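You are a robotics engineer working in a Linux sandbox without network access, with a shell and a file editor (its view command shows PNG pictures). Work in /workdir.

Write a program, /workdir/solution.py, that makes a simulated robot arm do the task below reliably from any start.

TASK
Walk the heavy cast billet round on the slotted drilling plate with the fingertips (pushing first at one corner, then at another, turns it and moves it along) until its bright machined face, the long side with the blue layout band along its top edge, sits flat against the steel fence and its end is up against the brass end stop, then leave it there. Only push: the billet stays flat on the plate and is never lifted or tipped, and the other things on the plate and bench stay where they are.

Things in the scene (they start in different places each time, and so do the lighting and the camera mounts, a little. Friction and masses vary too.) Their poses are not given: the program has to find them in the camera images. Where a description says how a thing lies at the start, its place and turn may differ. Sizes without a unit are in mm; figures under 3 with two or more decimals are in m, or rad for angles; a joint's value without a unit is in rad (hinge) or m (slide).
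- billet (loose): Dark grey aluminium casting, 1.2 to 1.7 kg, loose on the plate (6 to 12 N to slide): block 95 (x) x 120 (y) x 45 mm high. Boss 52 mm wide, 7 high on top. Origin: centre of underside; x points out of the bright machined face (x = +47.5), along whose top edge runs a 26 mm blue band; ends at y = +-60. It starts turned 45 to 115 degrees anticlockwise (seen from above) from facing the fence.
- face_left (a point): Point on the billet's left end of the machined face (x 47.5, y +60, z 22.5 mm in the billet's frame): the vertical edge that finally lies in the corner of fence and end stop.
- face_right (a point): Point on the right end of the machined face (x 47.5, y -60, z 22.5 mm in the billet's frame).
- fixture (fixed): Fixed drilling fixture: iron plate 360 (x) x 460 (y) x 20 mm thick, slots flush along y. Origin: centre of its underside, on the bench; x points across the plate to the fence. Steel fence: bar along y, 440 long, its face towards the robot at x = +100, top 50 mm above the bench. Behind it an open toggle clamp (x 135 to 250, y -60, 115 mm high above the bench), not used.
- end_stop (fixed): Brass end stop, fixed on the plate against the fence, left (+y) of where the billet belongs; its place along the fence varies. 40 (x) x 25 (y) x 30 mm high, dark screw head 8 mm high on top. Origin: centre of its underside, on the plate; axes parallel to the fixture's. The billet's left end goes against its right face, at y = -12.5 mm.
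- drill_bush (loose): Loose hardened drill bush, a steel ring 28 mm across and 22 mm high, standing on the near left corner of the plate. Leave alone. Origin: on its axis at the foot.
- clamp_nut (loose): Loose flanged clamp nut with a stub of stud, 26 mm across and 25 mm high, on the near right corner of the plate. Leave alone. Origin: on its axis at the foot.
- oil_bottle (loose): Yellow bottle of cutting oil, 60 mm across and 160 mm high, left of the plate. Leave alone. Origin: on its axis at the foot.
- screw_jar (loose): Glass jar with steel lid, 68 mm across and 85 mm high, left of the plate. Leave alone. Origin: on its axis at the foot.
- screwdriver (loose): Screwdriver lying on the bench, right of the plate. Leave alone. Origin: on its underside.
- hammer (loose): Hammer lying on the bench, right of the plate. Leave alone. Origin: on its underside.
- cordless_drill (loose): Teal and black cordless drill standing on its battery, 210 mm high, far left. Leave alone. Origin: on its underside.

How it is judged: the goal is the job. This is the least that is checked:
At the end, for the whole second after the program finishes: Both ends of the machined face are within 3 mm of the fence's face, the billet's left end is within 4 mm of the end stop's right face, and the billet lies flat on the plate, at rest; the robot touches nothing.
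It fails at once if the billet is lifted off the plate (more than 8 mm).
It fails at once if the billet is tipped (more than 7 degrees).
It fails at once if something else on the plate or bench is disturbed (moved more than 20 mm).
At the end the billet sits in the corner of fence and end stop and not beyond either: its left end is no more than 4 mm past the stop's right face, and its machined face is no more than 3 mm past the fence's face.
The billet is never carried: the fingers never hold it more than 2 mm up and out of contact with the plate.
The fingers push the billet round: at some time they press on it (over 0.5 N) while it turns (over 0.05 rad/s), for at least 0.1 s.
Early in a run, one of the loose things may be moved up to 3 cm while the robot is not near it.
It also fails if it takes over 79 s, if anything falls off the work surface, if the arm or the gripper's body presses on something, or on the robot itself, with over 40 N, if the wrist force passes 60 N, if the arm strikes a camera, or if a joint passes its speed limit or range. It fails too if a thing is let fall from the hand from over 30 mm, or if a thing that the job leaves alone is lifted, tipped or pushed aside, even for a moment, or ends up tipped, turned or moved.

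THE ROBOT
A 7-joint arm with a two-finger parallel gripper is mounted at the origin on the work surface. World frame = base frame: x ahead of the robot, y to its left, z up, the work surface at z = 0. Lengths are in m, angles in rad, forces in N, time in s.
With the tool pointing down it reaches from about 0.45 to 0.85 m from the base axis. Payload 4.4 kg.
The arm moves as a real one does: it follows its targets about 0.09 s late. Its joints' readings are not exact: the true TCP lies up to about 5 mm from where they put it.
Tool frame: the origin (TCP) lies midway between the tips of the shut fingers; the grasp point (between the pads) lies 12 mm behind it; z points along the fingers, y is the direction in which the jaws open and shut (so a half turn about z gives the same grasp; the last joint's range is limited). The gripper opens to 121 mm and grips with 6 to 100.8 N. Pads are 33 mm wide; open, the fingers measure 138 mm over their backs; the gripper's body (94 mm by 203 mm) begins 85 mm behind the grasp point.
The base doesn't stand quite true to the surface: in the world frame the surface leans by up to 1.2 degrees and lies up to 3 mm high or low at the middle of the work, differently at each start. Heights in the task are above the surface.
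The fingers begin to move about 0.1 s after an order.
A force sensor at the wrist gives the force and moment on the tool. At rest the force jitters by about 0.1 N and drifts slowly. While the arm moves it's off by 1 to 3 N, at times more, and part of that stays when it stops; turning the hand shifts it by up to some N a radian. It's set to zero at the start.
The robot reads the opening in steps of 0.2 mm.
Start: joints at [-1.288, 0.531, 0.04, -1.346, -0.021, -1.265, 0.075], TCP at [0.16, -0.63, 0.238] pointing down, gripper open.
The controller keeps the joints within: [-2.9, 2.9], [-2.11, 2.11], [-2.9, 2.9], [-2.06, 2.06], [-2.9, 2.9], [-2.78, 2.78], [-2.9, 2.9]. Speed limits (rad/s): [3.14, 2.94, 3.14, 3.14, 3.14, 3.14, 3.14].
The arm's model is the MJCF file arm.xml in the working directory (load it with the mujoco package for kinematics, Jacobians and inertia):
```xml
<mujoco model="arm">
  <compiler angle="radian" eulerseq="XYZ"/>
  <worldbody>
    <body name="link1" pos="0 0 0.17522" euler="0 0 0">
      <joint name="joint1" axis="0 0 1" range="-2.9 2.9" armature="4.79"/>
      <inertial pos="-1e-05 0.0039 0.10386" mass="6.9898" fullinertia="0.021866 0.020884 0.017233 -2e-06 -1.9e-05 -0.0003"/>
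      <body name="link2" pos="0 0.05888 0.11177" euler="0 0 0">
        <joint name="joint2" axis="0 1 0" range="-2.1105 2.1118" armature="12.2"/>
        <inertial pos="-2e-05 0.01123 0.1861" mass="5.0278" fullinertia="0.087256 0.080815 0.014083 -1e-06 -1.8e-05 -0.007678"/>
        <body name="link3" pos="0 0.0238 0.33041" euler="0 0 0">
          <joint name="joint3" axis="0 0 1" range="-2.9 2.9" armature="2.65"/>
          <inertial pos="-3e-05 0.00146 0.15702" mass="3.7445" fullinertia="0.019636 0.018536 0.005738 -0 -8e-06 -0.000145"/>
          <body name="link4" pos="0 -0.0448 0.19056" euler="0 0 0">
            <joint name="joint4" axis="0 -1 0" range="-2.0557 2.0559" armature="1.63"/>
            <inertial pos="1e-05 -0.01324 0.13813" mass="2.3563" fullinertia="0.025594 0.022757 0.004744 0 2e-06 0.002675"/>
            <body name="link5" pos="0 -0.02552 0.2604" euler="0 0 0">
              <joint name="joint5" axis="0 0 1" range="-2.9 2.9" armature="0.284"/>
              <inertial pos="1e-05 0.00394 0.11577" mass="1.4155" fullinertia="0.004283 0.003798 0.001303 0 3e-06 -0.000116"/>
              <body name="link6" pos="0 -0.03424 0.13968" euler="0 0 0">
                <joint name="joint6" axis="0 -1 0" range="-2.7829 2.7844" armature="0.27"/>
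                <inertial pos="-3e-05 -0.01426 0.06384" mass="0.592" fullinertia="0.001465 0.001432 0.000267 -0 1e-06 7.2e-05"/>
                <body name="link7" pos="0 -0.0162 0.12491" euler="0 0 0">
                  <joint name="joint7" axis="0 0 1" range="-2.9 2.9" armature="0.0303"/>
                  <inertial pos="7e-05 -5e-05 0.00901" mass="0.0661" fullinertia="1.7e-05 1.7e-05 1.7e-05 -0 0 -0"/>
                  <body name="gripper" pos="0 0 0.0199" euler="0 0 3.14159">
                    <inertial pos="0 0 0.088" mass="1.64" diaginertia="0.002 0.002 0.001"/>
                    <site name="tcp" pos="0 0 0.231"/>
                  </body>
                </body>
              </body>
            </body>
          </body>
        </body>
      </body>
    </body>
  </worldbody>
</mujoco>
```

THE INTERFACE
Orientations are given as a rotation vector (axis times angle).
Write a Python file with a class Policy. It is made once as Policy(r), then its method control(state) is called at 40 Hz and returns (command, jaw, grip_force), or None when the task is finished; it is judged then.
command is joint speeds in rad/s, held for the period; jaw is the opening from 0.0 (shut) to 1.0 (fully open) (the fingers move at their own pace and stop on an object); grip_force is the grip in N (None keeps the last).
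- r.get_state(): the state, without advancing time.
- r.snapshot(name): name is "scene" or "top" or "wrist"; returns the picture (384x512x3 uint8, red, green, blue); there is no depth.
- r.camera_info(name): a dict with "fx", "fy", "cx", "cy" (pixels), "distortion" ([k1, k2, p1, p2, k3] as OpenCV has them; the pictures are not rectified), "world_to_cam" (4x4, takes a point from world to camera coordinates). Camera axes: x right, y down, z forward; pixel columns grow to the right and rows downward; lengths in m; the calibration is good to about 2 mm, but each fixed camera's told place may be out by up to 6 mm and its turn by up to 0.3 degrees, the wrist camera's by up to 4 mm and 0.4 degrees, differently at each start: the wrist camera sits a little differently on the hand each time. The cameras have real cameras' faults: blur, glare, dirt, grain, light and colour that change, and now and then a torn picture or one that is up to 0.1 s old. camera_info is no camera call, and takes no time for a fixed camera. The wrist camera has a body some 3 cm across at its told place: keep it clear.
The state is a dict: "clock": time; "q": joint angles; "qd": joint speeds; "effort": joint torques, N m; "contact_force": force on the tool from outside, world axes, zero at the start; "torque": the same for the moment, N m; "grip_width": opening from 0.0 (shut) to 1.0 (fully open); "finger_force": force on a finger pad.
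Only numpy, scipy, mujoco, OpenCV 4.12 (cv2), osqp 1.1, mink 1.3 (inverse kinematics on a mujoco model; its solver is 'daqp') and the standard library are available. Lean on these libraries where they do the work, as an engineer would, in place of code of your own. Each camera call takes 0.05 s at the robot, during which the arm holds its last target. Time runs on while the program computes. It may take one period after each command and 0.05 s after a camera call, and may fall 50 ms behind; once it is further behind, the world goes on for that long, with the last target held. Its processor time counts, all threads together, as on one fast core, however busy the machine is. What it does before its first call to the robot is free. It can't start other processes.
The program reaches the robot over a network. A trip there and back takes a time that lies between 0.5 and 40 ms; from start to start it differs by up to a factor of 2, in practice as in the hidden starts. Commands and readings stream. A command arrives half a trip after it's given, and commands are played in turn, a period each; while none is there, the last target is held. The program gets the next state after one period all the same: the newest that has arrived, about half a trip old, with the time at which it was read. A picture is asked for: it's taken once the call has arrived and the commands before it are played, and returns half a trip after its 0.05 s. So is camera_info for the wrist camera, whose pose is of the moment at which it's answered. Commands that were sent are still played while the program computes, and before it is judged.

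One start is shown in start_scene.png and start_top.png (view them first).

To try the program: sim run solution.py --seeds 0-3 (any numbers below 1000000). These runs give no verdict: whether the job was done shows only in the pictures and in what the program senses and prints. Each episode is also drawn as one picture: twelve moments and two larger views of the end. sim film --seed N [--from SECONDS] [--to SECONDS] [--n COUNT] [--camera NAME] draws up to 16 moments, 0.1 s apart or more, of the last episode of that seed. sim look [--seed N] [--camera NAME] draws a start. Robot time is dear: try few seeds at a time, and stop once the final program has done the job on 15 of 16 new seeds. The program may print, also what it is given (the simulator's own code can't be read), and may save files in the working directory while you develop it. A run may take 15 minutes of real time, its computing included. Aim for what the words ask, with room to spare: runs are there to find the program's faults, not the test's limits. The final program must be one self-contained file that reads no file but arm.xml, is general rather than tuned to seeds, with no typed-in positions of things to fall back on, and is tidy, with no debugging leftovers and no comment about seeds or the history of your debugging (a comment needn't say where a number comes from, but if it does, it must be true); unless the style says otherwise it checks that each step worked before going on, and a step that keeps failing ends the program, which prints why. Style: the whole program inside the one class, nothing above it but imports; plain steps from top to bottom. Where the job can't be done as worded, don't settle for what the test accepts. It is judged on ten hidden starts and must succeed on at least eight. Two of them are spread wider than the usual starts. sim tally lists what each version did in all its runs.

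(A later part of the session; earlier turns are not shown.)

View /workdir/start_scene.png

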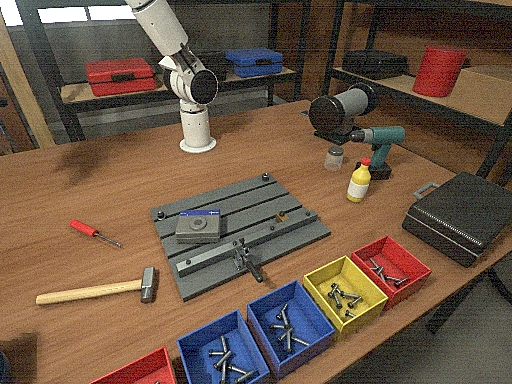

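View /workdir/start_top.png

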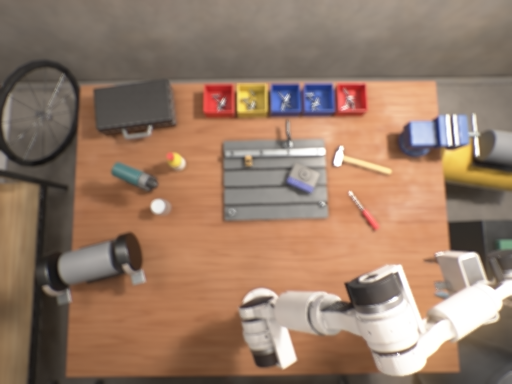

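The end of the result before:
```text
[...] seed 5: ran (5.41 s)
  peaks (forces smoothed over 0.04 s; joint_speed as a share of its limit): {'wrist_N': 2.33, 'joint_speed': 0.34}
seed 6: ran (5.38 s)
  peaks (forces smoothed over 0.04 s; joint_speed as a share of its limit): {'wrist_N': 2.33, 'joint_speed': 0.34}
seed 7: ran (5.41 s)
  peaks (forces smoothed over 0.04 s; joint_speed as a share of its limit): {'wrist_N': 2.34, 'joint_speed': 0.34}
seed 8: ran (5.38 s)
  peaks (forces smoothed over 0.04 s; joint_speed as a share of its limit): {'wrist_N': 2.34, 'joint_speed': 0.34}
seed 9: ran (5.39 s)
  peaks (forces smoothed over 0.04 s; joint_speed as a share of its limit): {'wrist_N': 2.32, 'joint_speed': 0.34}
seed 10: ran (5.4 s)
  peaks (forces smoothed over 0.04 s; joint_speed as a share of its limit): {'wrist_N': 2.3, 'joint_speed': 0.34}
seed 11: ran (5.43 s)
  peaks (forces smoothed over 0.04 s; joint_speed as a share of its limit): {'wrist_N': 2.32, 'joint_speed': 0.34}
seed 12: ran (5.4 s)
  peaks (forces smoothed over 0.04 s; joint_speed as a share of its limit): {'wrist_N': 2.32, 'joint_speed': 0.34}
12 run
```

```bash
cd /workdir; cat > dev/show.py <<'EOF'
import pickle,glob,cv2,numpy as np
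D=[pickle.load(open(f,'rb'))[0] for f in sorted(glob.glob('data/v_*'))]
def grid(ims,n): return np.vstack([np.hstack(ims[i:i+n]) for i in range(0,len(ims),n)])
cv2.imwrite('m.png',grid([d[4]['im'][:290,:,::-1] for d in D],3))
cv2.imwrite('m2.png',grid([d[6]['im'][:290,:,::-1] for d in D],3))
def rect(s,z,x0,x1,y0,y1,res):
    X,Y=np.meshgrid(np.arange(x1,x0,-res),np.arange(y1,y0,-res),indexing='ij')
    i=s['info'];T=np.array(i['world_to_cam']);P=np.stack([X,Y,0*X+z],-1).reshape(-1,3)@T[:3,:3].T+T[:3,3]
    K=np.array([[i['fx'],0,i['cx']],[0,i['fy'],i['cy']],[0,0,1]])
    uv=cv2.projectPoints(P,np.zeros(3),np.zeros(3),K,np.array(i['distortion']))[0].reshape(*X.shape,2).astype('f4')
    return cv2.remap(s['im'],uv,None,cv2.INTER_CUBIC)[...,::-1]
cv2.imwrite('m3.png',grid([rect(d[0],.02,.3,.9,-.4,.4,.0016) for d in D],3))
EOF
python dev/show.py
```

View /workdir/m.png

View /workdir/m2.png

View /workdir/m3.png

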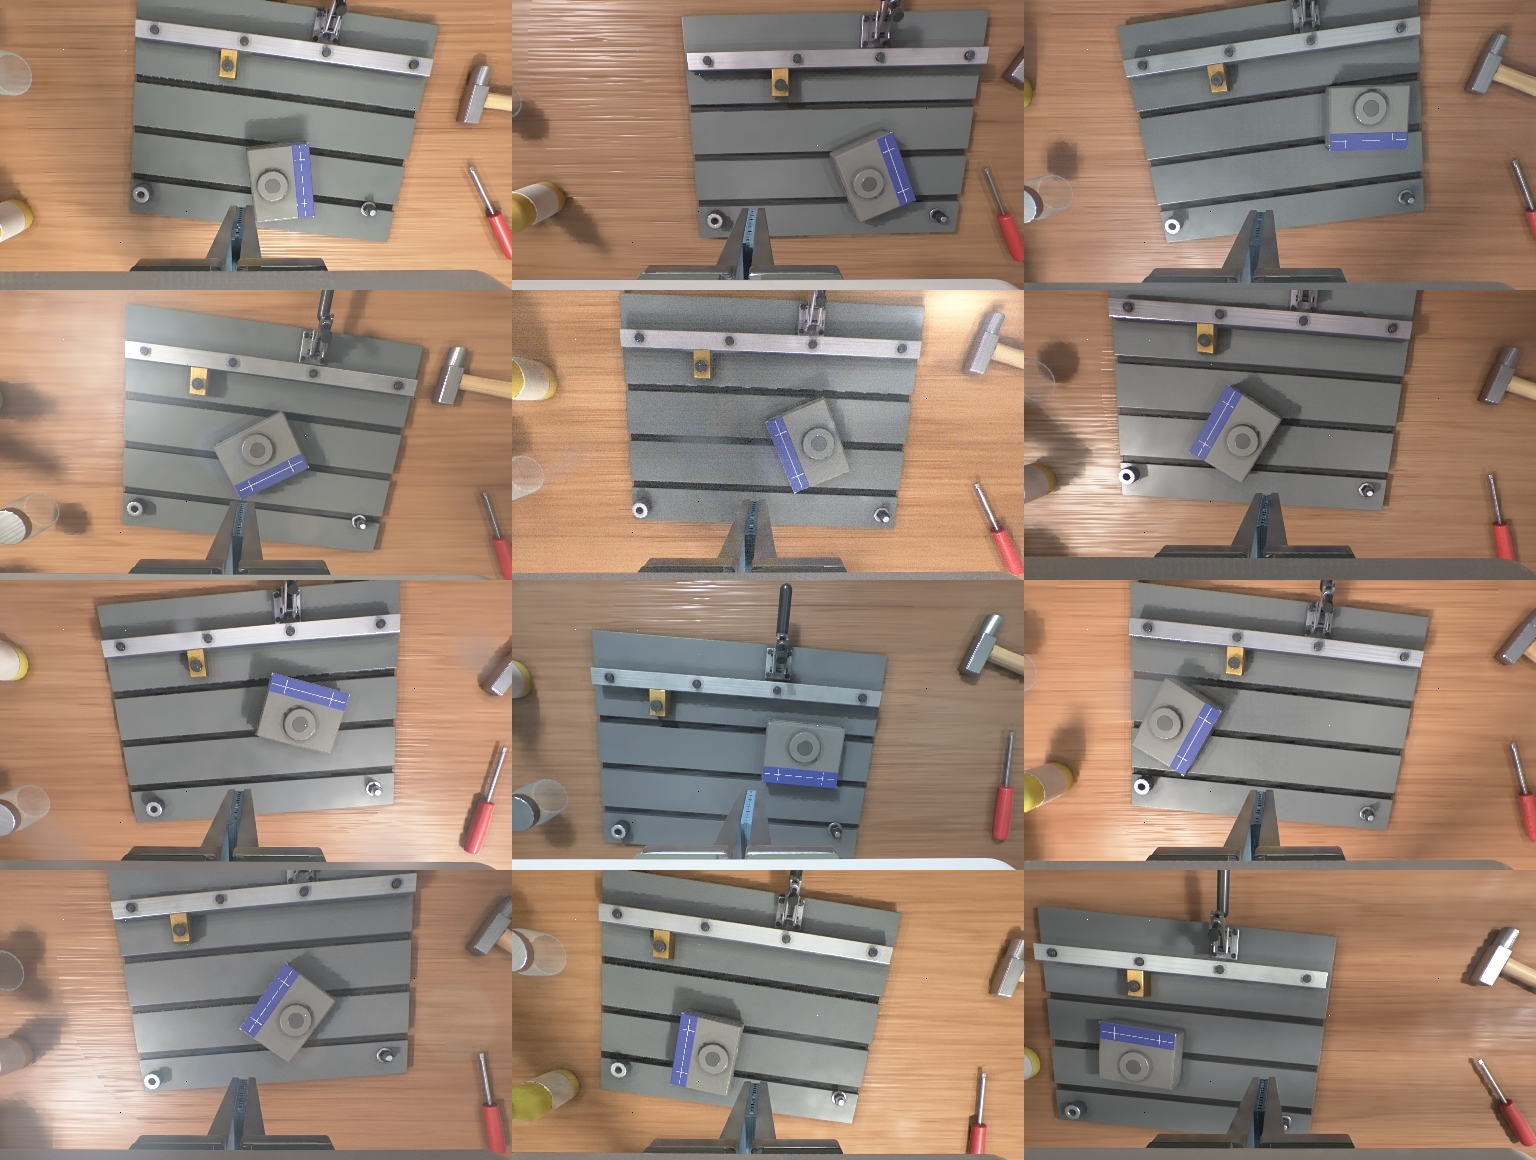

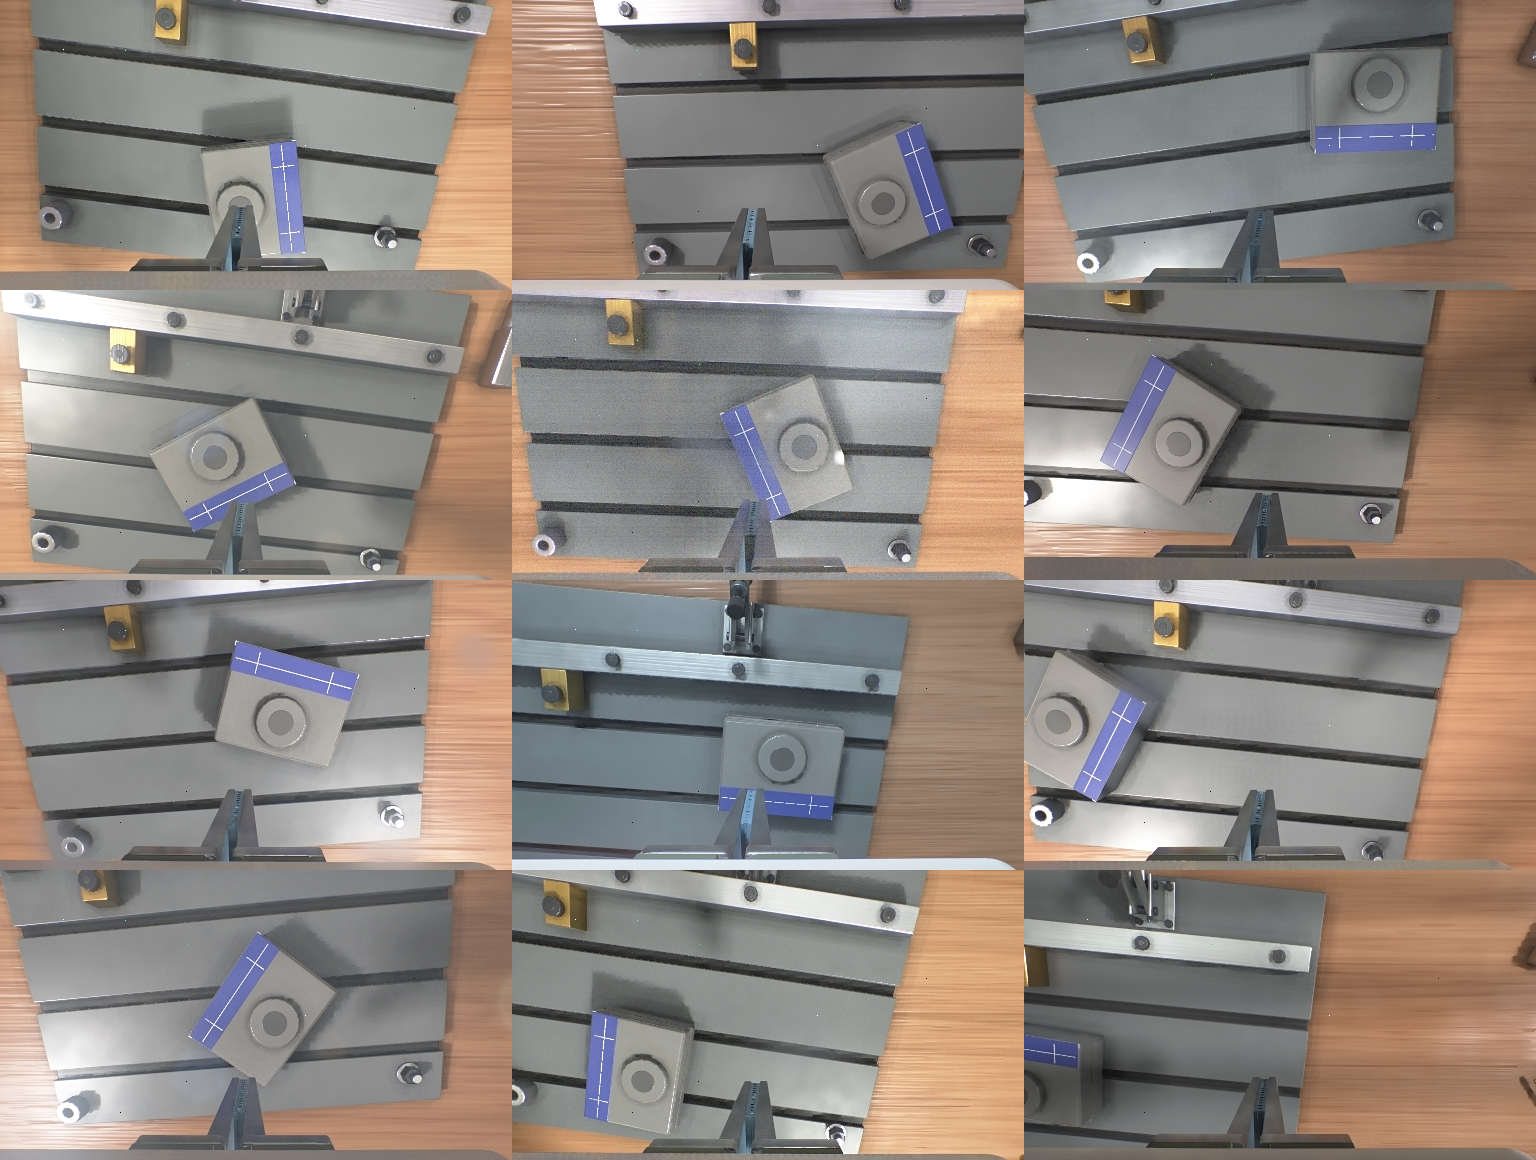

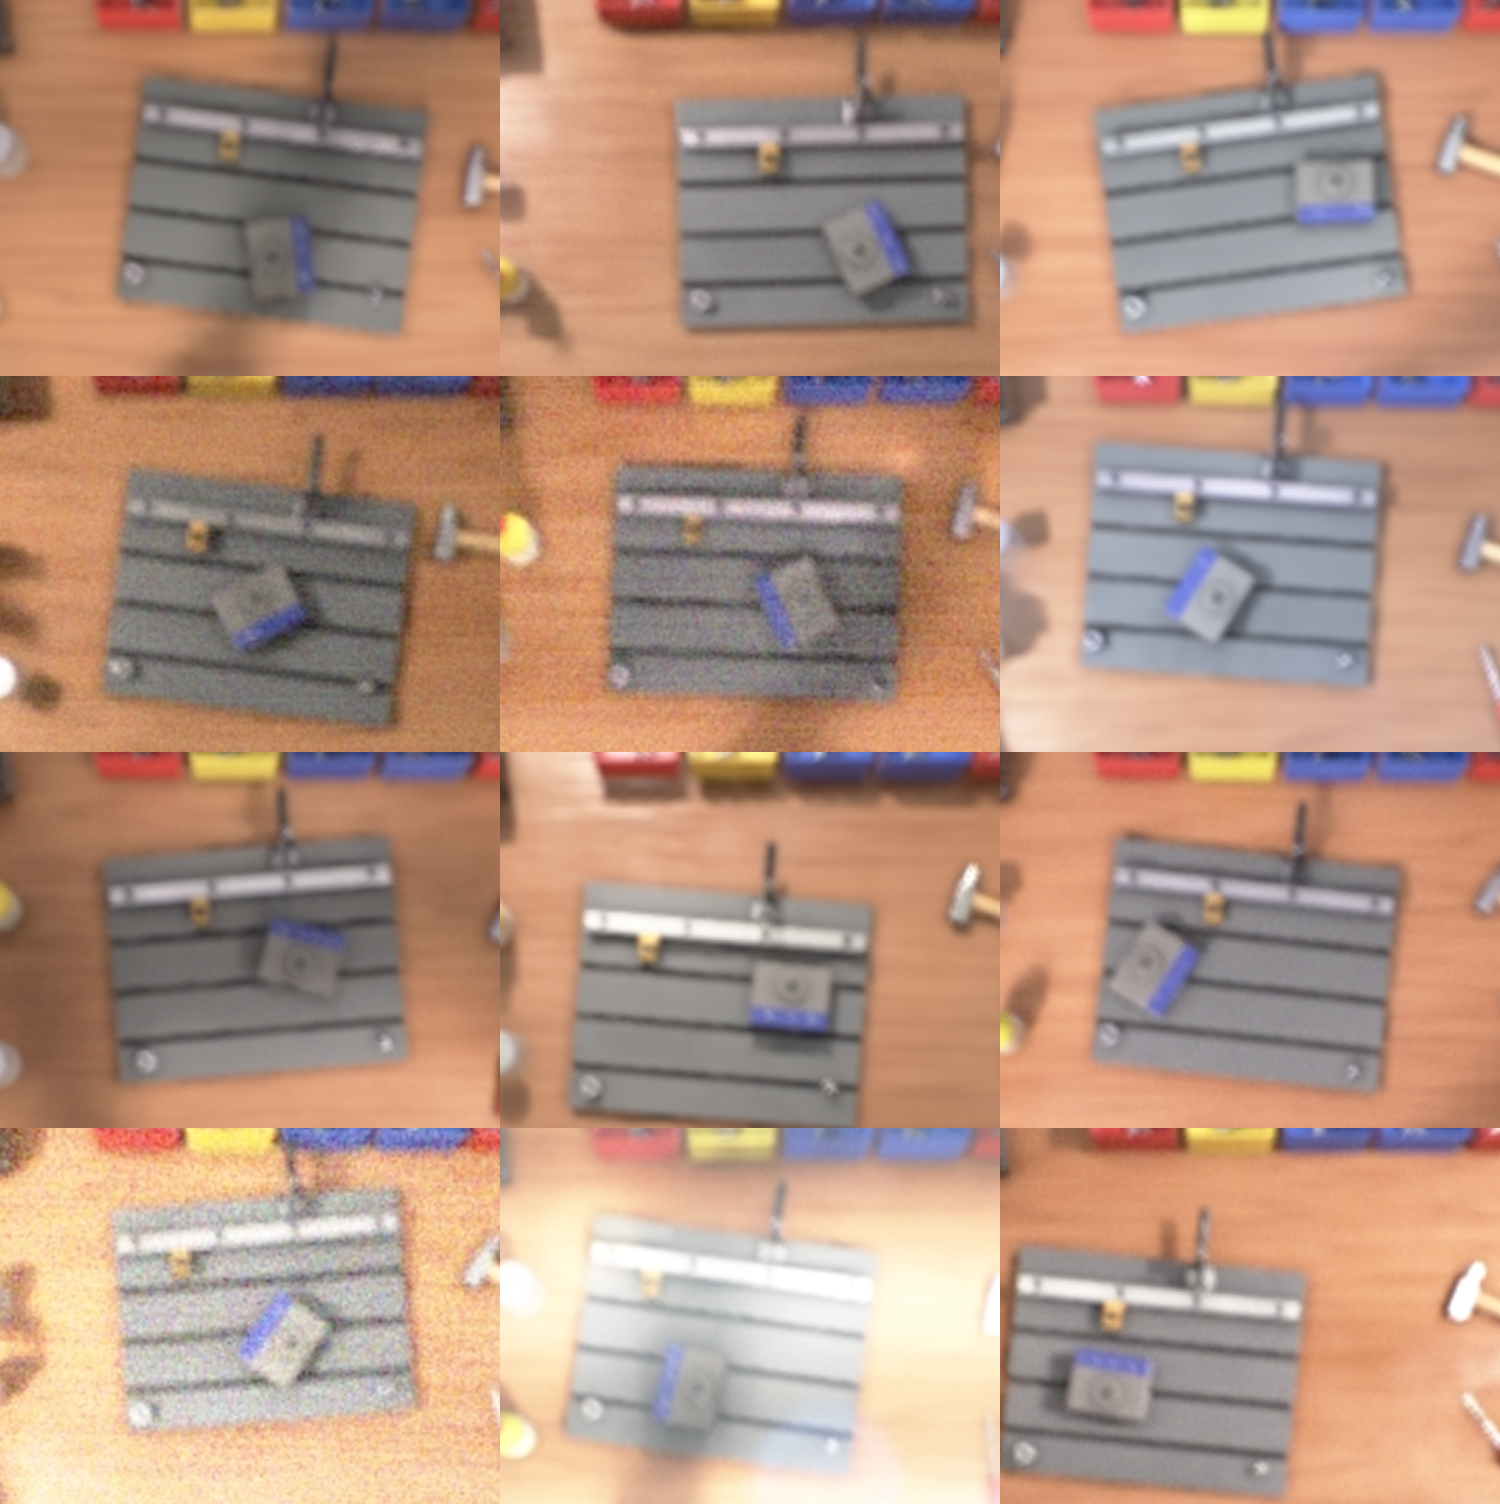

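```bash
cd /workdir; cat > dev/p0.py <<'EOF'
import pickle,glob,cv2,numpy as np,mujoco,time
np.set_printoptions(precision=4,suppress=True)
D=[pickle.load(open(f,'rb'))[0] for f in sorted(glob.glob('data/v_*'))]
E=pickle.load(open(sorted(glob.glob('data/ex_*'))[0],'rb'))[0]
m=mujoco.MjModel.from_xml_path('arm.xml'); d=mujoco.MjData(m)
for s in [e for e in E if e['name']=='wrist']+[x[4] for x in D[:4]]:
    d.qpos[:]=s['st']['q']; mujoco.mj_kinematics(m,d); T=np.eye(4);T[:3,:3]=d.site_xmat[0].reshape(3,3);T[:3,3]=d.site_xpos[0]
    X=np.linalg.inv(T)@np.linalg.inv(s['info']['world_to_cam']); print(X[:3,3],X[:3,2],s['info']['fx'],s['info']['cx'],s['info']['cy'])
ims=[cv2.resize(x[:,:,::-1],None,fx=4,fy=4,interpolation=cv2.INTER_CUBIC) for x in (D[6][6]['im'][40:240,190:390],D[3][6]['im'][90:290,120:320])]
w=[e for e in E if e['name']=='wrist']
ims2=[cv2.resize(x[:,:,::-1],None,fx=4,fy=4,interpolation=cv2.INTER_CUBIC) for x in (D[8][6]['im'][50:250,0:200],cv2.imread('pics/look_7.png')[130:330,20:220,::-1])]
cv2.imwrite('m.png',np.vstack([np.hstack(ims),np.hstack(ims2)]))
EOF
python dev/p0.py
```

View /workdir/m.png

```text
[ 0.0834  0.0117 -0.2114] [-0.2523  0.0007  0.9677] 314.016 256.17199999999997 190.51600000000002
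[ 0.0834  0.0117 -0.2115] [-0.2522  0.0007  0.9677] 314.016 256.17199999999997 190.51600000000002
[ 0.0833  0.0117 -0.2115] [-0.2522  0.0007  0.9677] 314.016 256.17199999999997 190.51600000000002
[ 0.0833  0.0117 -0.2113] [-0.2524  0.0005  0.9676] 314.016 256.17199999999997 190.51600000000002
[ 0.0834  0.0117 -0.2114] [-0.2523  0.0007  0.9676] 314.016 256.17199999999997 190.51600000000002
[ 0.0834  0.0118 -0.2115] [-0.2521  0.0006  0.9677] 314.016 256.17199999999997 190.51600000000002
[ 0.0834  0.0118 -0.2115] [-0.2522  0.0007  0.9677] 314.016 256.17199999999997 190.51600000000002
[ 0.0834  0.0118 -0.2115] [-0.2521  0.0007  0.9677] 314.016 256.17199999999997 190.51600000000002
[ 0.0834  0.0118 -0.2115] [-0.2522  0.0007  0.9677] 314.016 256.17199999999997 190.51600000000002
```

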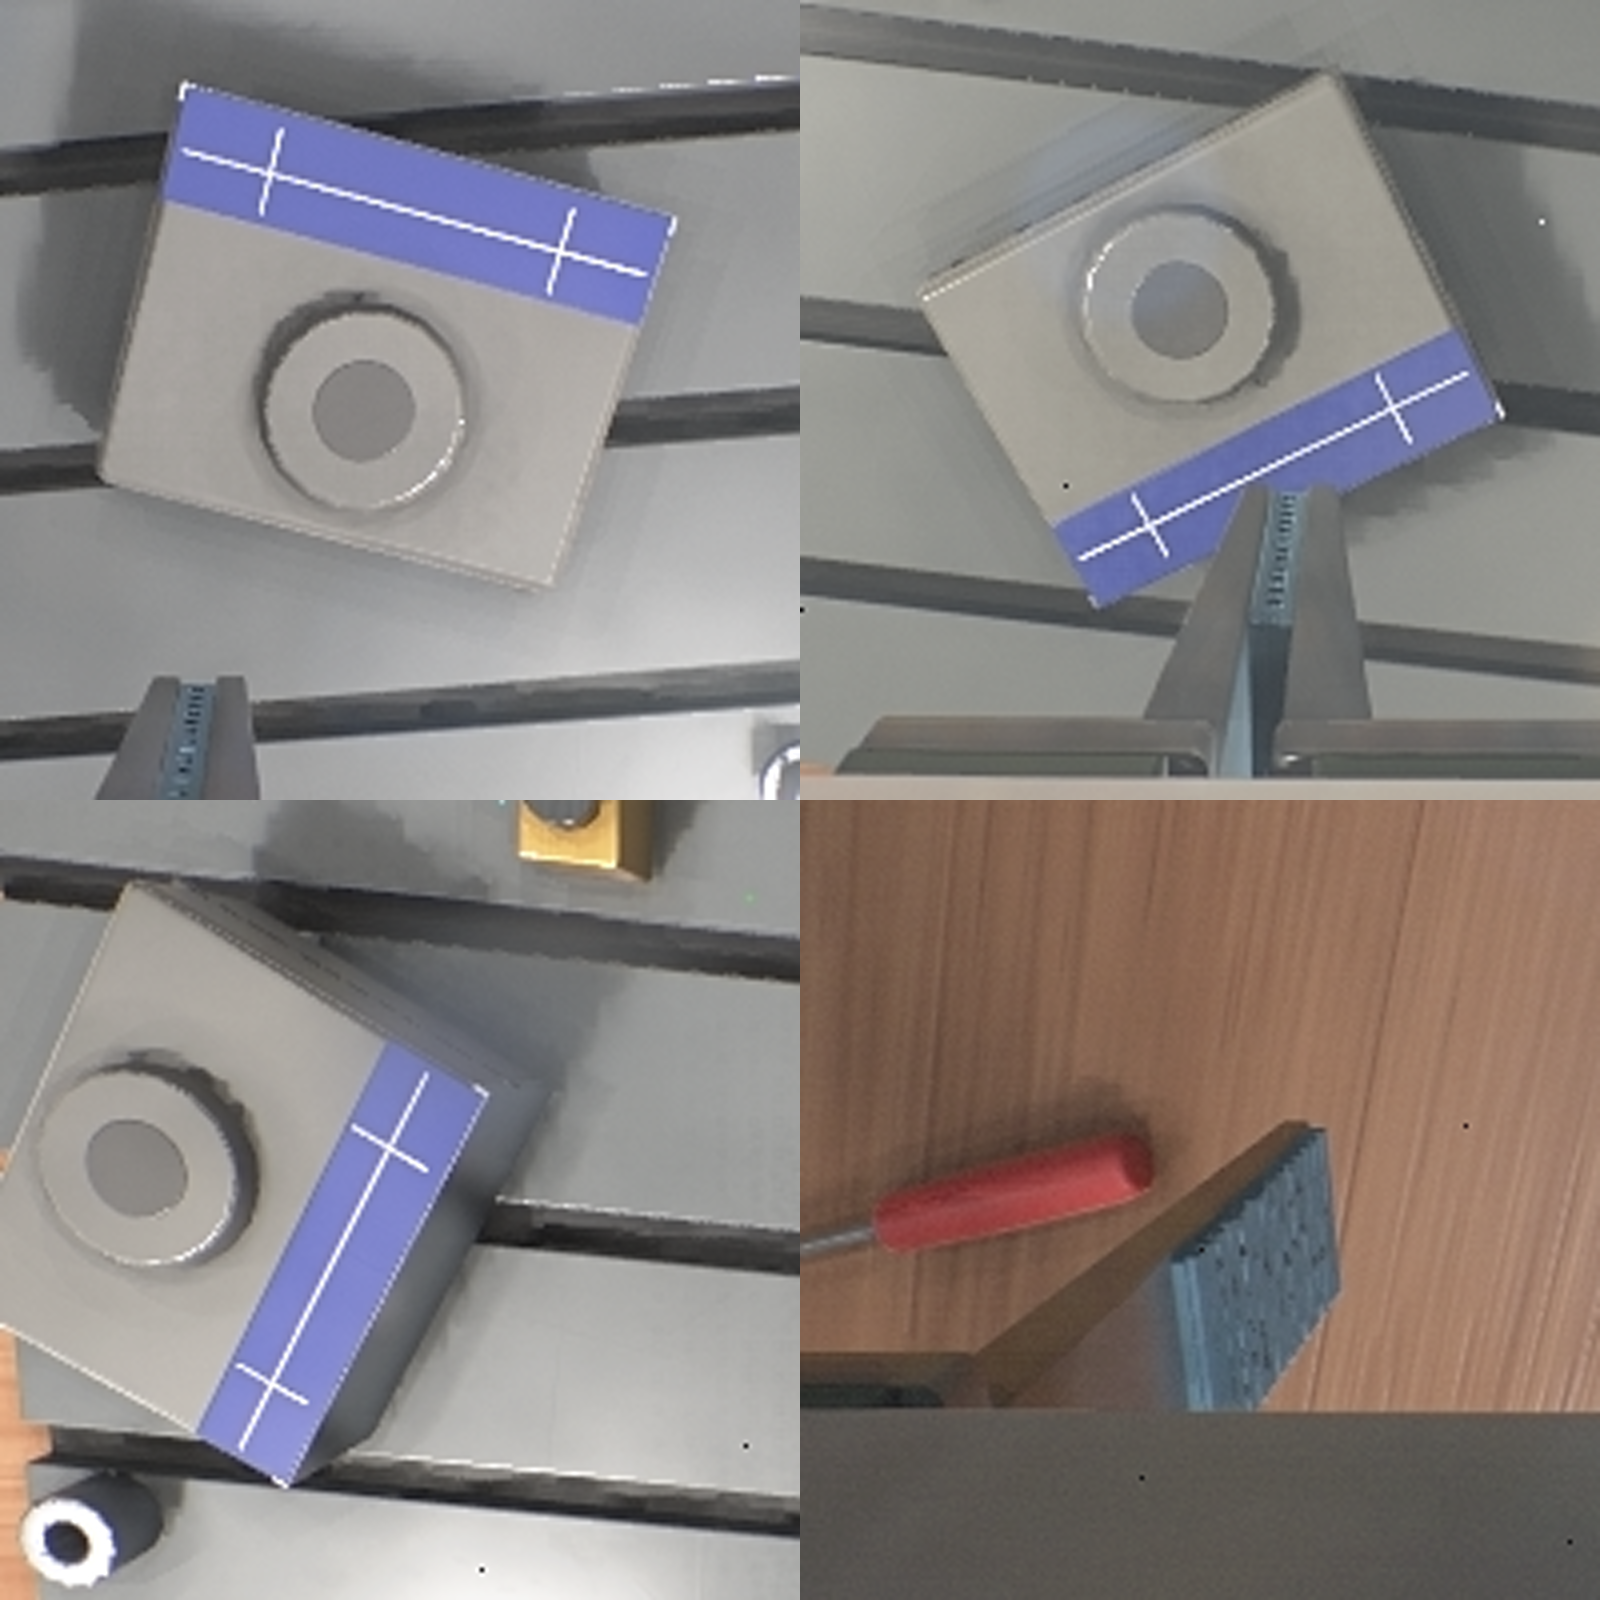

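```bash
cd /workdir; cat > dev/vis.py <<'EOF'
import cv2, numpy as np
class V:
    PLATE_Z, FENCE_Z, TOP_Z = 0.020, 0.050, 0.065
    HALF = np.array([0.0475, 0.060])

    @staticmethod
    def compose(a, b):
        a, b = np.asarray(a, float), np.asarray(b, float)
        c, s = np.cos(a[..., 2]), np.sin(a[..., 2])
        return np.stack([a[..., 0] + c * b[..., 0] - s * b[..., 1],
                         a[..., 1] + s * b[..., 0] + c * b[..., 1], a[..., 2] + b[..., 2]], -1)
    def relative(self, a, b):
        return self.compose([0, 0, -a[2]], np.asarray(b) - [a[0], a[1], 0])

    def overhead(self, shot, frame, z, half, res):
        image, info = shot
        nx, ny = (int(round(h / res)) for h in half)
        c, s = np.cos(frame[2]) * res, np.sin(frame[2]) * res
        x0, y0, _ = self.compose(frame, [-nx * res, -ny * res, 0])
        to_ray = np.asarray(info["world_to_cam"])[:3] @ [[c, -s, x0], [s, c, y0], [0, 0, z], [0, 0, 1]]
        lens = np.array([[info["fx"], 0, info["cx"]], [0, info["fy"], info["cy"]], [0, 0, 1]])
        u, v = cv2.initUndistortRectifyMap(lens, np.asarray(info["distortion"], float), np.eye(3),
                                           np.linalg.inv(to_ray), (2 * nx + 1, 2 * ny + 1), cv2.CV_32FC1)
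        view = cv2.remap(image, u, v, cv2.INTER_LINEAR)
        x, y = np.meshgrid(np.arange(-nx, nx + 1) * res, np.arange(-ny, ny + 1) * res)
        return view[..., :3].astype(np.float32), view[..., 3] == 255, x, y

    @staticmethod
    def warmth(rgb): return (rgb[..., 0] - rgb[..., 2]) / (rgb[..., 0] + rgb[..., 2] + 20)
    @staticmethod
    def blueness(rgb): return (rgb[..., 2] - rgb[..., 1] - np.abs(rgb[..., 1] - rgb[..., 0])/2) / (rgb[..., 2] + 20)
    @staticmethod
    def yellowness(rgb): return (np.minimum(rgb[..., 0], rgb[..., 1]) - rgb[..., 2]) / (rgb[..., 0] + 20)

    def fit_rectangle(self, shot, colour, pose, z, half, rim, res):
        rgb, seen, x, y = self.overhead(shot, pose, z, np.add(half, rim), res)
        model = np.clip((half[0] - np.abs(x)) / res + 0.5, 0, 1) * np.clip((half[1] - np.abs(y)) / res + 0.5, 0, 1)
        seen = cv2.erode(seen.astype(np.uint8), np.ones((7, 7)))
        try:
            match, warp = cv2.findTransformECC(model.astype(np.float32), colour(rgb), np.eye(2, 3, dtype=np.float32),
                cv2.MOTION_EUCLIDEAN, (cv2.TERM_CRITERIA_COUNT | cv2.TERM_CRITERIA_EPS, 25, 1e-5), seen, 5)
        except cv2.error:
            return pose, 0.0
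        centre = np.array([x.shape[1] // 2, x.shape[0] // 2])
        return self.compose(pose, [*(warp @ [*centre, 1] - centre) * res, np.arctan2(warp[1, 0], warp[0, 0])]), match

    def find_plate(self, shot):
        bench, res = np.array([0.60, 0, 0]), 0.008
        best = (-1, None)
        for yaw in np.radians(np.arange(-30, 31, 5)):
            frame = bench + [0, 0, yaw]
            rgb, _, x, y = self.overhead(shot, frame, self.PLATE_Z, (0.45, 0.55), res)
            model = np.pad(np.zeros((57, 45), np.float32), 5, constant_values=1)
            _, score, _, (col, row) = cv2.minMaxLoc(cv2.matchTemplate(np.clip(self.warmth(rgb),-0.05,0.3), model, cv2.TM_CCOEFF_NORMED))
            if score > best[0]:
                best = score, self.compose(frame, [x[0, col + 27], y[row + 33, 0], 0])
        return self.fit_plate(shot, best[1], 0.004)
    def fit_plate(self, shot, pose, res):
        def grey(rgb):
            w = cv2.GaussianBlur(self.warmth(rgb), (0, 0), 1)
            n, m = np.array(w.shape) // 4
            return -np.clip(w - np.median(w[n:-n, m:-m]), 0.03, 0.18)
        return self.fit_rectangle(shot, grey, pose, self.PLATE_Z, (0.18, 0.23), 0.03, res)

    def find_band(self, shot, frame, half, res):
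        rgb, seen, x, y = self.overhead(shot, frame, self.TOP_Z, half, res)
        blue = cv2.blur(self.blueness(rgb) * seen, (int(0.007 / res) | 1,) * 2)
        level = blue.max()
        _, labels, stats, _ = cv2.connectedComponentsWithStats((blue > 0.5 * level).astype(np.uint8))
        if level < 0.06: return None
        blob = labels == 1 + np.argmax(stats[1:, cv2.CC_STAT_AREA])
        points = np.c_[x[blob], y[blob]]
        across = np.linalg.eigh(np.cov(points.T))[1][:, 0]
        return self.compose(frame, [*points.mean(0), np.arctan2(across[1], across[0])])

    def roundness(self, shot, frame, z, half, radii, res):
        """how much circles' edges surround each point"""
        rgb, seen, x, y = self.overhead(shot, frame, z, half, res)
        grey = cv2.GaussianBlur(np.log(rgb.mean(2) + 20), (0, 0), 0.8)
        slope = cv2.Sobel(grey, cv2.CV_32F, 1, 0) + 1j * cv2.Sobel(grey, cv2.CV_32F, 0, 1)
        edge = slope**2 / (np.abs(slope)**2 + 0.15**2) * cv2.erode(seen.astype(np.uint8), np.ones((7, 7)))
        n = int(radii[1] / res) + 1
        k = np.arange(-n, n + 1) * res
        offset = k + 1j * k[:, None]
        ring = np.exp(2j * np.angle(offset)) * ((np.abs(offset) >= radii[0]) & (np.abs(offset) <= radii[1]))
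        ring /= np.abs(ring).sum()
        score = sum(cv2.filter2D(np.float32(part(edge)), -1, np.float32(part(ring)), borderType=cv2.BORDER_CONSTANT) for part in (np.real, np.imag))
        return score, x, y
EOF
cat > dev/t1.py <<'EOF'
import pickle,glob,cv2,numpy as np,time,sys
sys.path.insert(0,'dev'); from vis import V
cv2.setNumThreads(1)
np.set_printoptions(precision=4,suppress=True)
D=[pickle.load(open(f,'rb'))[0] for f in sorted(glob.glob('data/v_*'))]
E=pickle.load(open(sorted(glob.glob('data/ex_*'))[0],'rb'))[0]
D.append([E[0],E[1],E[2],E[3],E[5],E[5],E[9]])
v=V()
def S(s):
    a=np.full((384,512),255,np.uint8)
    if s['name']=='wrist': a[262:]=0; cv2.fillConvexPoly(a,np.array([[222,200],[258,200],[275,262],[200,262]]),0)
    return np.dstack([s['im'],a]),s['info']
out=[]
for d in D:
    t=time.process_time(); p,c=v.find_plate(S(d[0])); t1=time.process_time()
    p2,c2=v.fit_plate(S(d[4]),p,0.004); p2,c2=v.fit_plate(S(d[4]),p2,0.002); t2=time.process_time()
    print('plate',p,round(c,2),(p2-p)*[1e3,1e3,57.3],round(c2,2),'t %.3f %.3f'%(t1-t,t2-t1))
    for k in (4,5,6):
        t=time.process_time()
        b=v.find_band(S(d[k]),p2,(0.2,0.26),0.002)
        b,cb=v.fit_rectangle(S(d[k]),v.blueness,b,v.TOP_Z,(0.013,0.06),0.012,0.001)
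        sc,x,y=v.roundness(S(d[k]),b,0.072,(0.085,0.04),(0.010,0.030),0.001)
        r=[]
        for sg in (-1,1):
            m=np.where((abs(x-sg*0.047)<0.006)&(abs(y)<0.004),sc,-9); i=np.unravel_index(m.argmax(),m.shape); r+=[m[i],x[i],y[i]]
        print('    band',v.relative(p2,b)*[1e3,1e3,57.3],round(cb,2),np.array(r),'t %.3f'%(time.process_time()-t))
    rgb,seen,x,y=v.overhead(S(d[4]),p2,0.02,(0.21,0.26),0.001); im=rgb.astype('u1')[...,::-1].copy()
    cv2.rectangle(im,(30,30),(390,490),(0,255,0),1)
    sc,x,y=v.roundness(S(d[4]),p2,0.038,(0.2,0.25),(0.004,0.016),0.0015)
    r=[]
    for sg in (-1,1):
        m=np.where((x<-0.07)&(y*sg>0.11),sc,-9); i=np.unravel_index(m.argmax(),m.shape); r+=[m[i],x[i],y[i]]
        m[np.hypot(x-x[i],y-y[i])<0.025]=-9; r+=[m.max()]
        cv2.circle(im,(int(210+x[i]*1e3),int(260+y[i]*1e3)),16,(0,0,255),1)
    print('    small',np.array(r))
    for k in (0,4):
        rgb,seen,x,y=v.overhead(S(d[k]),v.compose(p2 if k else p,[0.08,0,0]),0.05,(0.016,0.21),0.001)
        pr=np.convolve(v.yellowness(rgb).mean(1),np.r_[-np.ones(12),np.ones(25)*24/25,-np.ones(12)]/24,'same'); print('    stop',y[pr.argmax(),0],pr.max().round(2),end='')
    print()
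    out.append(im.transpose(1,0,2)[::-1,::-1])
cv2.imwrite('m.png',np.vstack([np.hstack(out[i:i+3]) for i in (1,4,7,10)]))
EOF
python dev/t1.py
```

View /workdir/m.png

```text
plate [ 0.5722 -0.0357 -0.1288] 0.96 [ 7.     -5.0233  0.0866] 0.97 t 0.027 0.021
    band [-78.7129 -55.0697 -75.9175] 0.97 [ 0.5015 -0.048   0.001   0.0672  0.041  -0.003 ] t 0.014
    band [-78.6756 -55.0171 -75.8754] 0.97 [ 0.4982 -0.048   0.001   0.0661  0.041  -0.003 ] t 0.011
    band [-78.87   -54.2578 -75.9483] 0.96 [ 0.2744 -0.047   0.003   0.0773  0.041  -0.003 ] t 0.011
    small [ 0.2965 -0.12   -0.177   0.1837  0.8568 -0.141   0.2055  0.1972]
    stop 0.08 0.11    stop 0.081 0.17
plate [ 0.5632 -0.1155  0.0234] 0.97 [ 2.9193  0.0735 -0.228 ] 0.97 t 0.012 0.019
    band [-56.473  -95.2376 -67.0297] 0.97 [ 0.4734 -0.049   0.      0.1073  0.041  -0.003 ] t 0.010
    band [-56.4493 -95.198  -67.0298] 0.97 [ 0.4719 -0.049   0.      0.1047  0.041  -0.003 ] t 0.009
    band [-55.9243 -94.852  -67.0446] 0.97 [ 0.4803 -0.049   0.001   0.1043  0.041  -0.003 ] t 0.010
    small [ 0.4096 -0.144  -0.186   0.2417  0.7991 -0.1425  0.198   0.1363]
    stop 0.085 0.1    stop 0.085 0.14
plate [0.5758 0.0013 0.1344] 0.96 [  4.3966 -12.6607  -0.032 ] 0.98 t 0.012 0.038
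    band [ -41.1629 -129.7359  174.2127] 0.98 [ 0.5109 -0.049   0.      0.0931  0.041  -0.003 ] t 0.011
    band [ -41.1664 -129.7584  174.1558] 0.98 [ 0.5157 -0.049  -0.001   0.0867  0.041  -0.003 ] t 0.019
    band [ -40.8299 -129.3005  174.371 ] 0.98 [ 0.4707 -0.05   -0.001   0.0605  0.041  -0.003 ] t 0.015
    small [ 0.3149 -0.147  -0.195   0.2031  0.862  -0.144   0.207   0.2495]
    stop 0.083 0.1    stop 0.083 0.15
plate [ 0.545  -0.0131 -0.1253] 0.96 [-6.7731 -7.3413 -0.2998] 0.95 t 0.013 0.035
    band [ -50.9972  -20.3554 -146.446 ] 0.97 [ 0.4753 -0.048   0.001   0.0494  0.041   0.003 ] t 0.011
    band [ -51.0328  -20.2837 -146.4699] 0.97 [ 0.4763 -0.048   0.001   0.0495  0.041   0.003 ] t 0.011
    band [ -50.7994  -18.8725 -146.5272] 0.97 [ 0.4625 -0.048   0.001  -0.0114  0.041  -0.003 ] t 0.015
    small [ 0.3178 -0.1185 -0.186   0.196   0.819  -0.1425  0.1995  0.3433]
    stop 0.11 0.1    stop 0.107 0.14
plate [ 0.5686 -0.0079 -0.0362] 0.96 [ 1.339  -3.223   0.0014] 0.97 t 0.013 0.021
    band [-49.4202 -32.7422 -65.4707] 0.96 [ 0.065  -0.042  -0.003   0.4116  0.049   0.001 ] t 0.011
    band [-49.5082 -32.7551 -65.4174] 0.96 [ 0.0692 -0.042  -0.003   0.4071  0.05    0.002 ] t 0.010
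    band [-49.1359 -31.3167 -65.3934] 0.95 [ 0.0527 -0.041  -0.003   0.4509  0.05    0.001 ] t 0.012
    small [ 0.3794 -0.1515 -0.201   0.1777  0.8586 -0.1575  0.2145  0.2937]
    stop 0.101 0.1    stop 0.1 0.14
plate [ 0.599   0.0303 -0.0712] 0.97 [ 8.0043 -4.8462  0.3092] 0.94 t 0.018 0.029
    band [ -42.0876   58.2214 -118.3477] 0.97 [ 0.0785 -0.053   0.003   0.497   0.049   0.001 ] t 0.014
    band [ -42.0269   58.2065 -118.3581] 0.97 [ 0.0852 -0.053   0.003   0.4928  0.049   0.001 ] t 0.012
    band [ -41.8151   58.8153 -118.3778] 0.95 [ 0.0931 -0.053   0.003   0.5157  0.05    0.001 ] t 0.016
    small [ 0.3783 -0.1395 -0.1935  0.2179  0.7276 -0.141   0.21    0.2678]
    stop 0.079 0.13    stop 0.077 0.14
plate [ 0.5685 -0.0072  0.0835] 0.97 [-0.8246 -4.0812 -0.3435] 0.97 t 0.013 0.023
    band [ 25.7458 -80.2256 161.0112] 0.97 [ 0.1381 -0.051   0.003   0.4927  0.048  -0.001 ] t 0.013
    band [ 25.6918 -80.2138 161.0619] 0.97 [ 0.1338 -0.05    0.003   0.4947  0.048  -0.001 ] t 0.012
    band [ 26.0991 -78.7811 161.21  ] 0.98 [ 0.162  -0.043  -0.003   0.5164  0.048  -0.001 ] t 0.014
    small [ 0.3067 -0.1425 -0.189   0.1958  0.8413 -0.15    0.1875  0.24  ]
    stop 0.081 0.12    stop 0.082 0.14
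plate [ 0.4941  0.0486 -0.0816] 0.97 [ 1.8158 -2.383  -0.0632] 0.97 t 0.015 0.030
    band [ -18.8838 -110.3634  178.9261] 0.97 [ 0.4761 -0.049   0.      0.1625  0.053   0.003 ] t 0.012
    band [ -18.9079 -110.3434  178.9465] 0.97 [ 0.4733 -0.049   0.      0.1668  0.053   0.003 ] t 0.012
    band [ -18.3346 -108.6288  178.8423] 0.98 [ 0.4644 -0.049   0.      0.008   0.048   0.003 ] t 0.017
    small [ 0.3617 -0.12   -0.1875  0.1981  0.8062 -0.1515  0.195   0.1547]
    stop 0.117 0.09    stop 0.11800000000000001 0.17
plate [ 0.5596  0.0065 -0.1089] 0.96 [-0.5179 -0.856   0.2255] 0.97 t 0.013 0.022
    band [ -42.1114  110.2552 -116.4842] 0.96 [ 0.4594 -0.048   0.001   0.1205  0.042   0.003 ] t 0.011
    band [ -42.1982  110.3111 -116.5231] 0.96 [ 0.4658 -0.048   0.001   0.1208  0.042   0.003 ] t 0.010
    band [ -43.1107  111.4677 -116.5684] 0.95 [ 0.4563 -0.048   0.002   0.1867  0.053  -0.003 ] t 0.013
    small [ 0.2972 -0.147  -0.1845  0.247   0.8792 -0.1365  0.2055  0.2389]
    stop 0.06 0.11    stop 0.059000000000000004 0.15
plate [ 0.6094 -0.0191  0.0829] 0.97 [ -2.8017 -10.8371  -0.0194] 0.93 t 0.014 0.027
    band [ -35.3809    1.9256 -129.8179] 0.98 [ 0.0881 -0.042  -0.003   0.4664  0.049   0.001 ] t 0.011
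    band [ -35.4742    2.0064 -129.8001] 0.98 [ 0.0926 -0.041  -0.002   0.4731  0.049   0.001 ] t 0.011
    band [ -36.1404    3.2172 -129.7478] 0.98 [ 0.1113 -0.041  -0.003   0.4777  0.049   0.    ] t 0.011
    small [ 0.3804 -0.144  -0.189   0.1765  0.8253 -0.1545  0.2085  0.3934]
    stop 0.126 0.09    stop 0.123 0.12
plate [ 0.5546  0.0441 -0.131 ] 0.86 [ 6.0156 -8.4458 -0.9988] 0.96 t 0.011 0.025
    band [-77.1246  74.7972 -94.186 ] 0.97 [ 0.1356 -0.041  -0.003   0.4913  0.048   0.    ] t 0.012
    band [-77.2821  74.8147 -94.2158] 0.97 [ 0.1374 -0.041  -0.003   0.4877  0.048   0.    ] t 0.010
    band [-77.2456  75.1548 -94.1959] 0.97 [ 0.1155 -0.041   0.003   0.4679  0.049   0.001 ] t 0.012
    small [ 0.2537 -0.129  -0.1905  0.1722  0.8544 -0.1335  0.1875  0.2341]
    stop 0.122 0.06    stop 0.122 0.13
plate [ 0.5109  0.1566 -0.0983] 0.96 [ 2.9021 -7.6969 -0.0328] 0.96 t 0.013 0.027
    band [ -0.2962  62.2478 175.9453] 0.98 [ 0.0052 -0.041  -0.003   0.4414  0.048   0.001 ] t 0.013
    band [ -0.3526  62.3001 175.9237] 0.98 [ 0.0064 -0.041  -0.003   0.442   0.048   0.001 ] t 0.011
    band [ -1.0349  64.8965 175.9744] 0.98 [-0.0405 -0.041  -0.003   0.1353  0.046   0.003 ] t 0.016
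    small [ 0.1713 -0.111  -0.2175  0.1104  0.7457 -0.153   0.1905  0.2776]
    stop 0.07 0.09    stop 0.059000000000000004 0.1
plate [ 0.4991  0.0584 -0.1495] 0.99 [-5.8141 -2.2432 -0.1742] 0.92 t 0.013 0.027
    band [ -42.8293  -28.6829 -165.4495] 0.0 [ 0.052 -0.053  0.003  0.     0.045 -0.002] t 0.011
    band [ -42.8293  -28.6829 -165.4495] 0.0 [ 0.052 -0.053  0.003  0.     0.045 -0.002] t 0.010
    band [ -61.3822   -7.255  -159.9697] 0.94 [ 0.4033 -0.052   0.001   0.0697  0.041   0.003 ] t 0.018
    small [ 0.     -0.189  -0.1725  0.      0.0795 -0.0705  0.2295  0.0276]
    stop 0.124 0.04    stop 0.11 0.07
```

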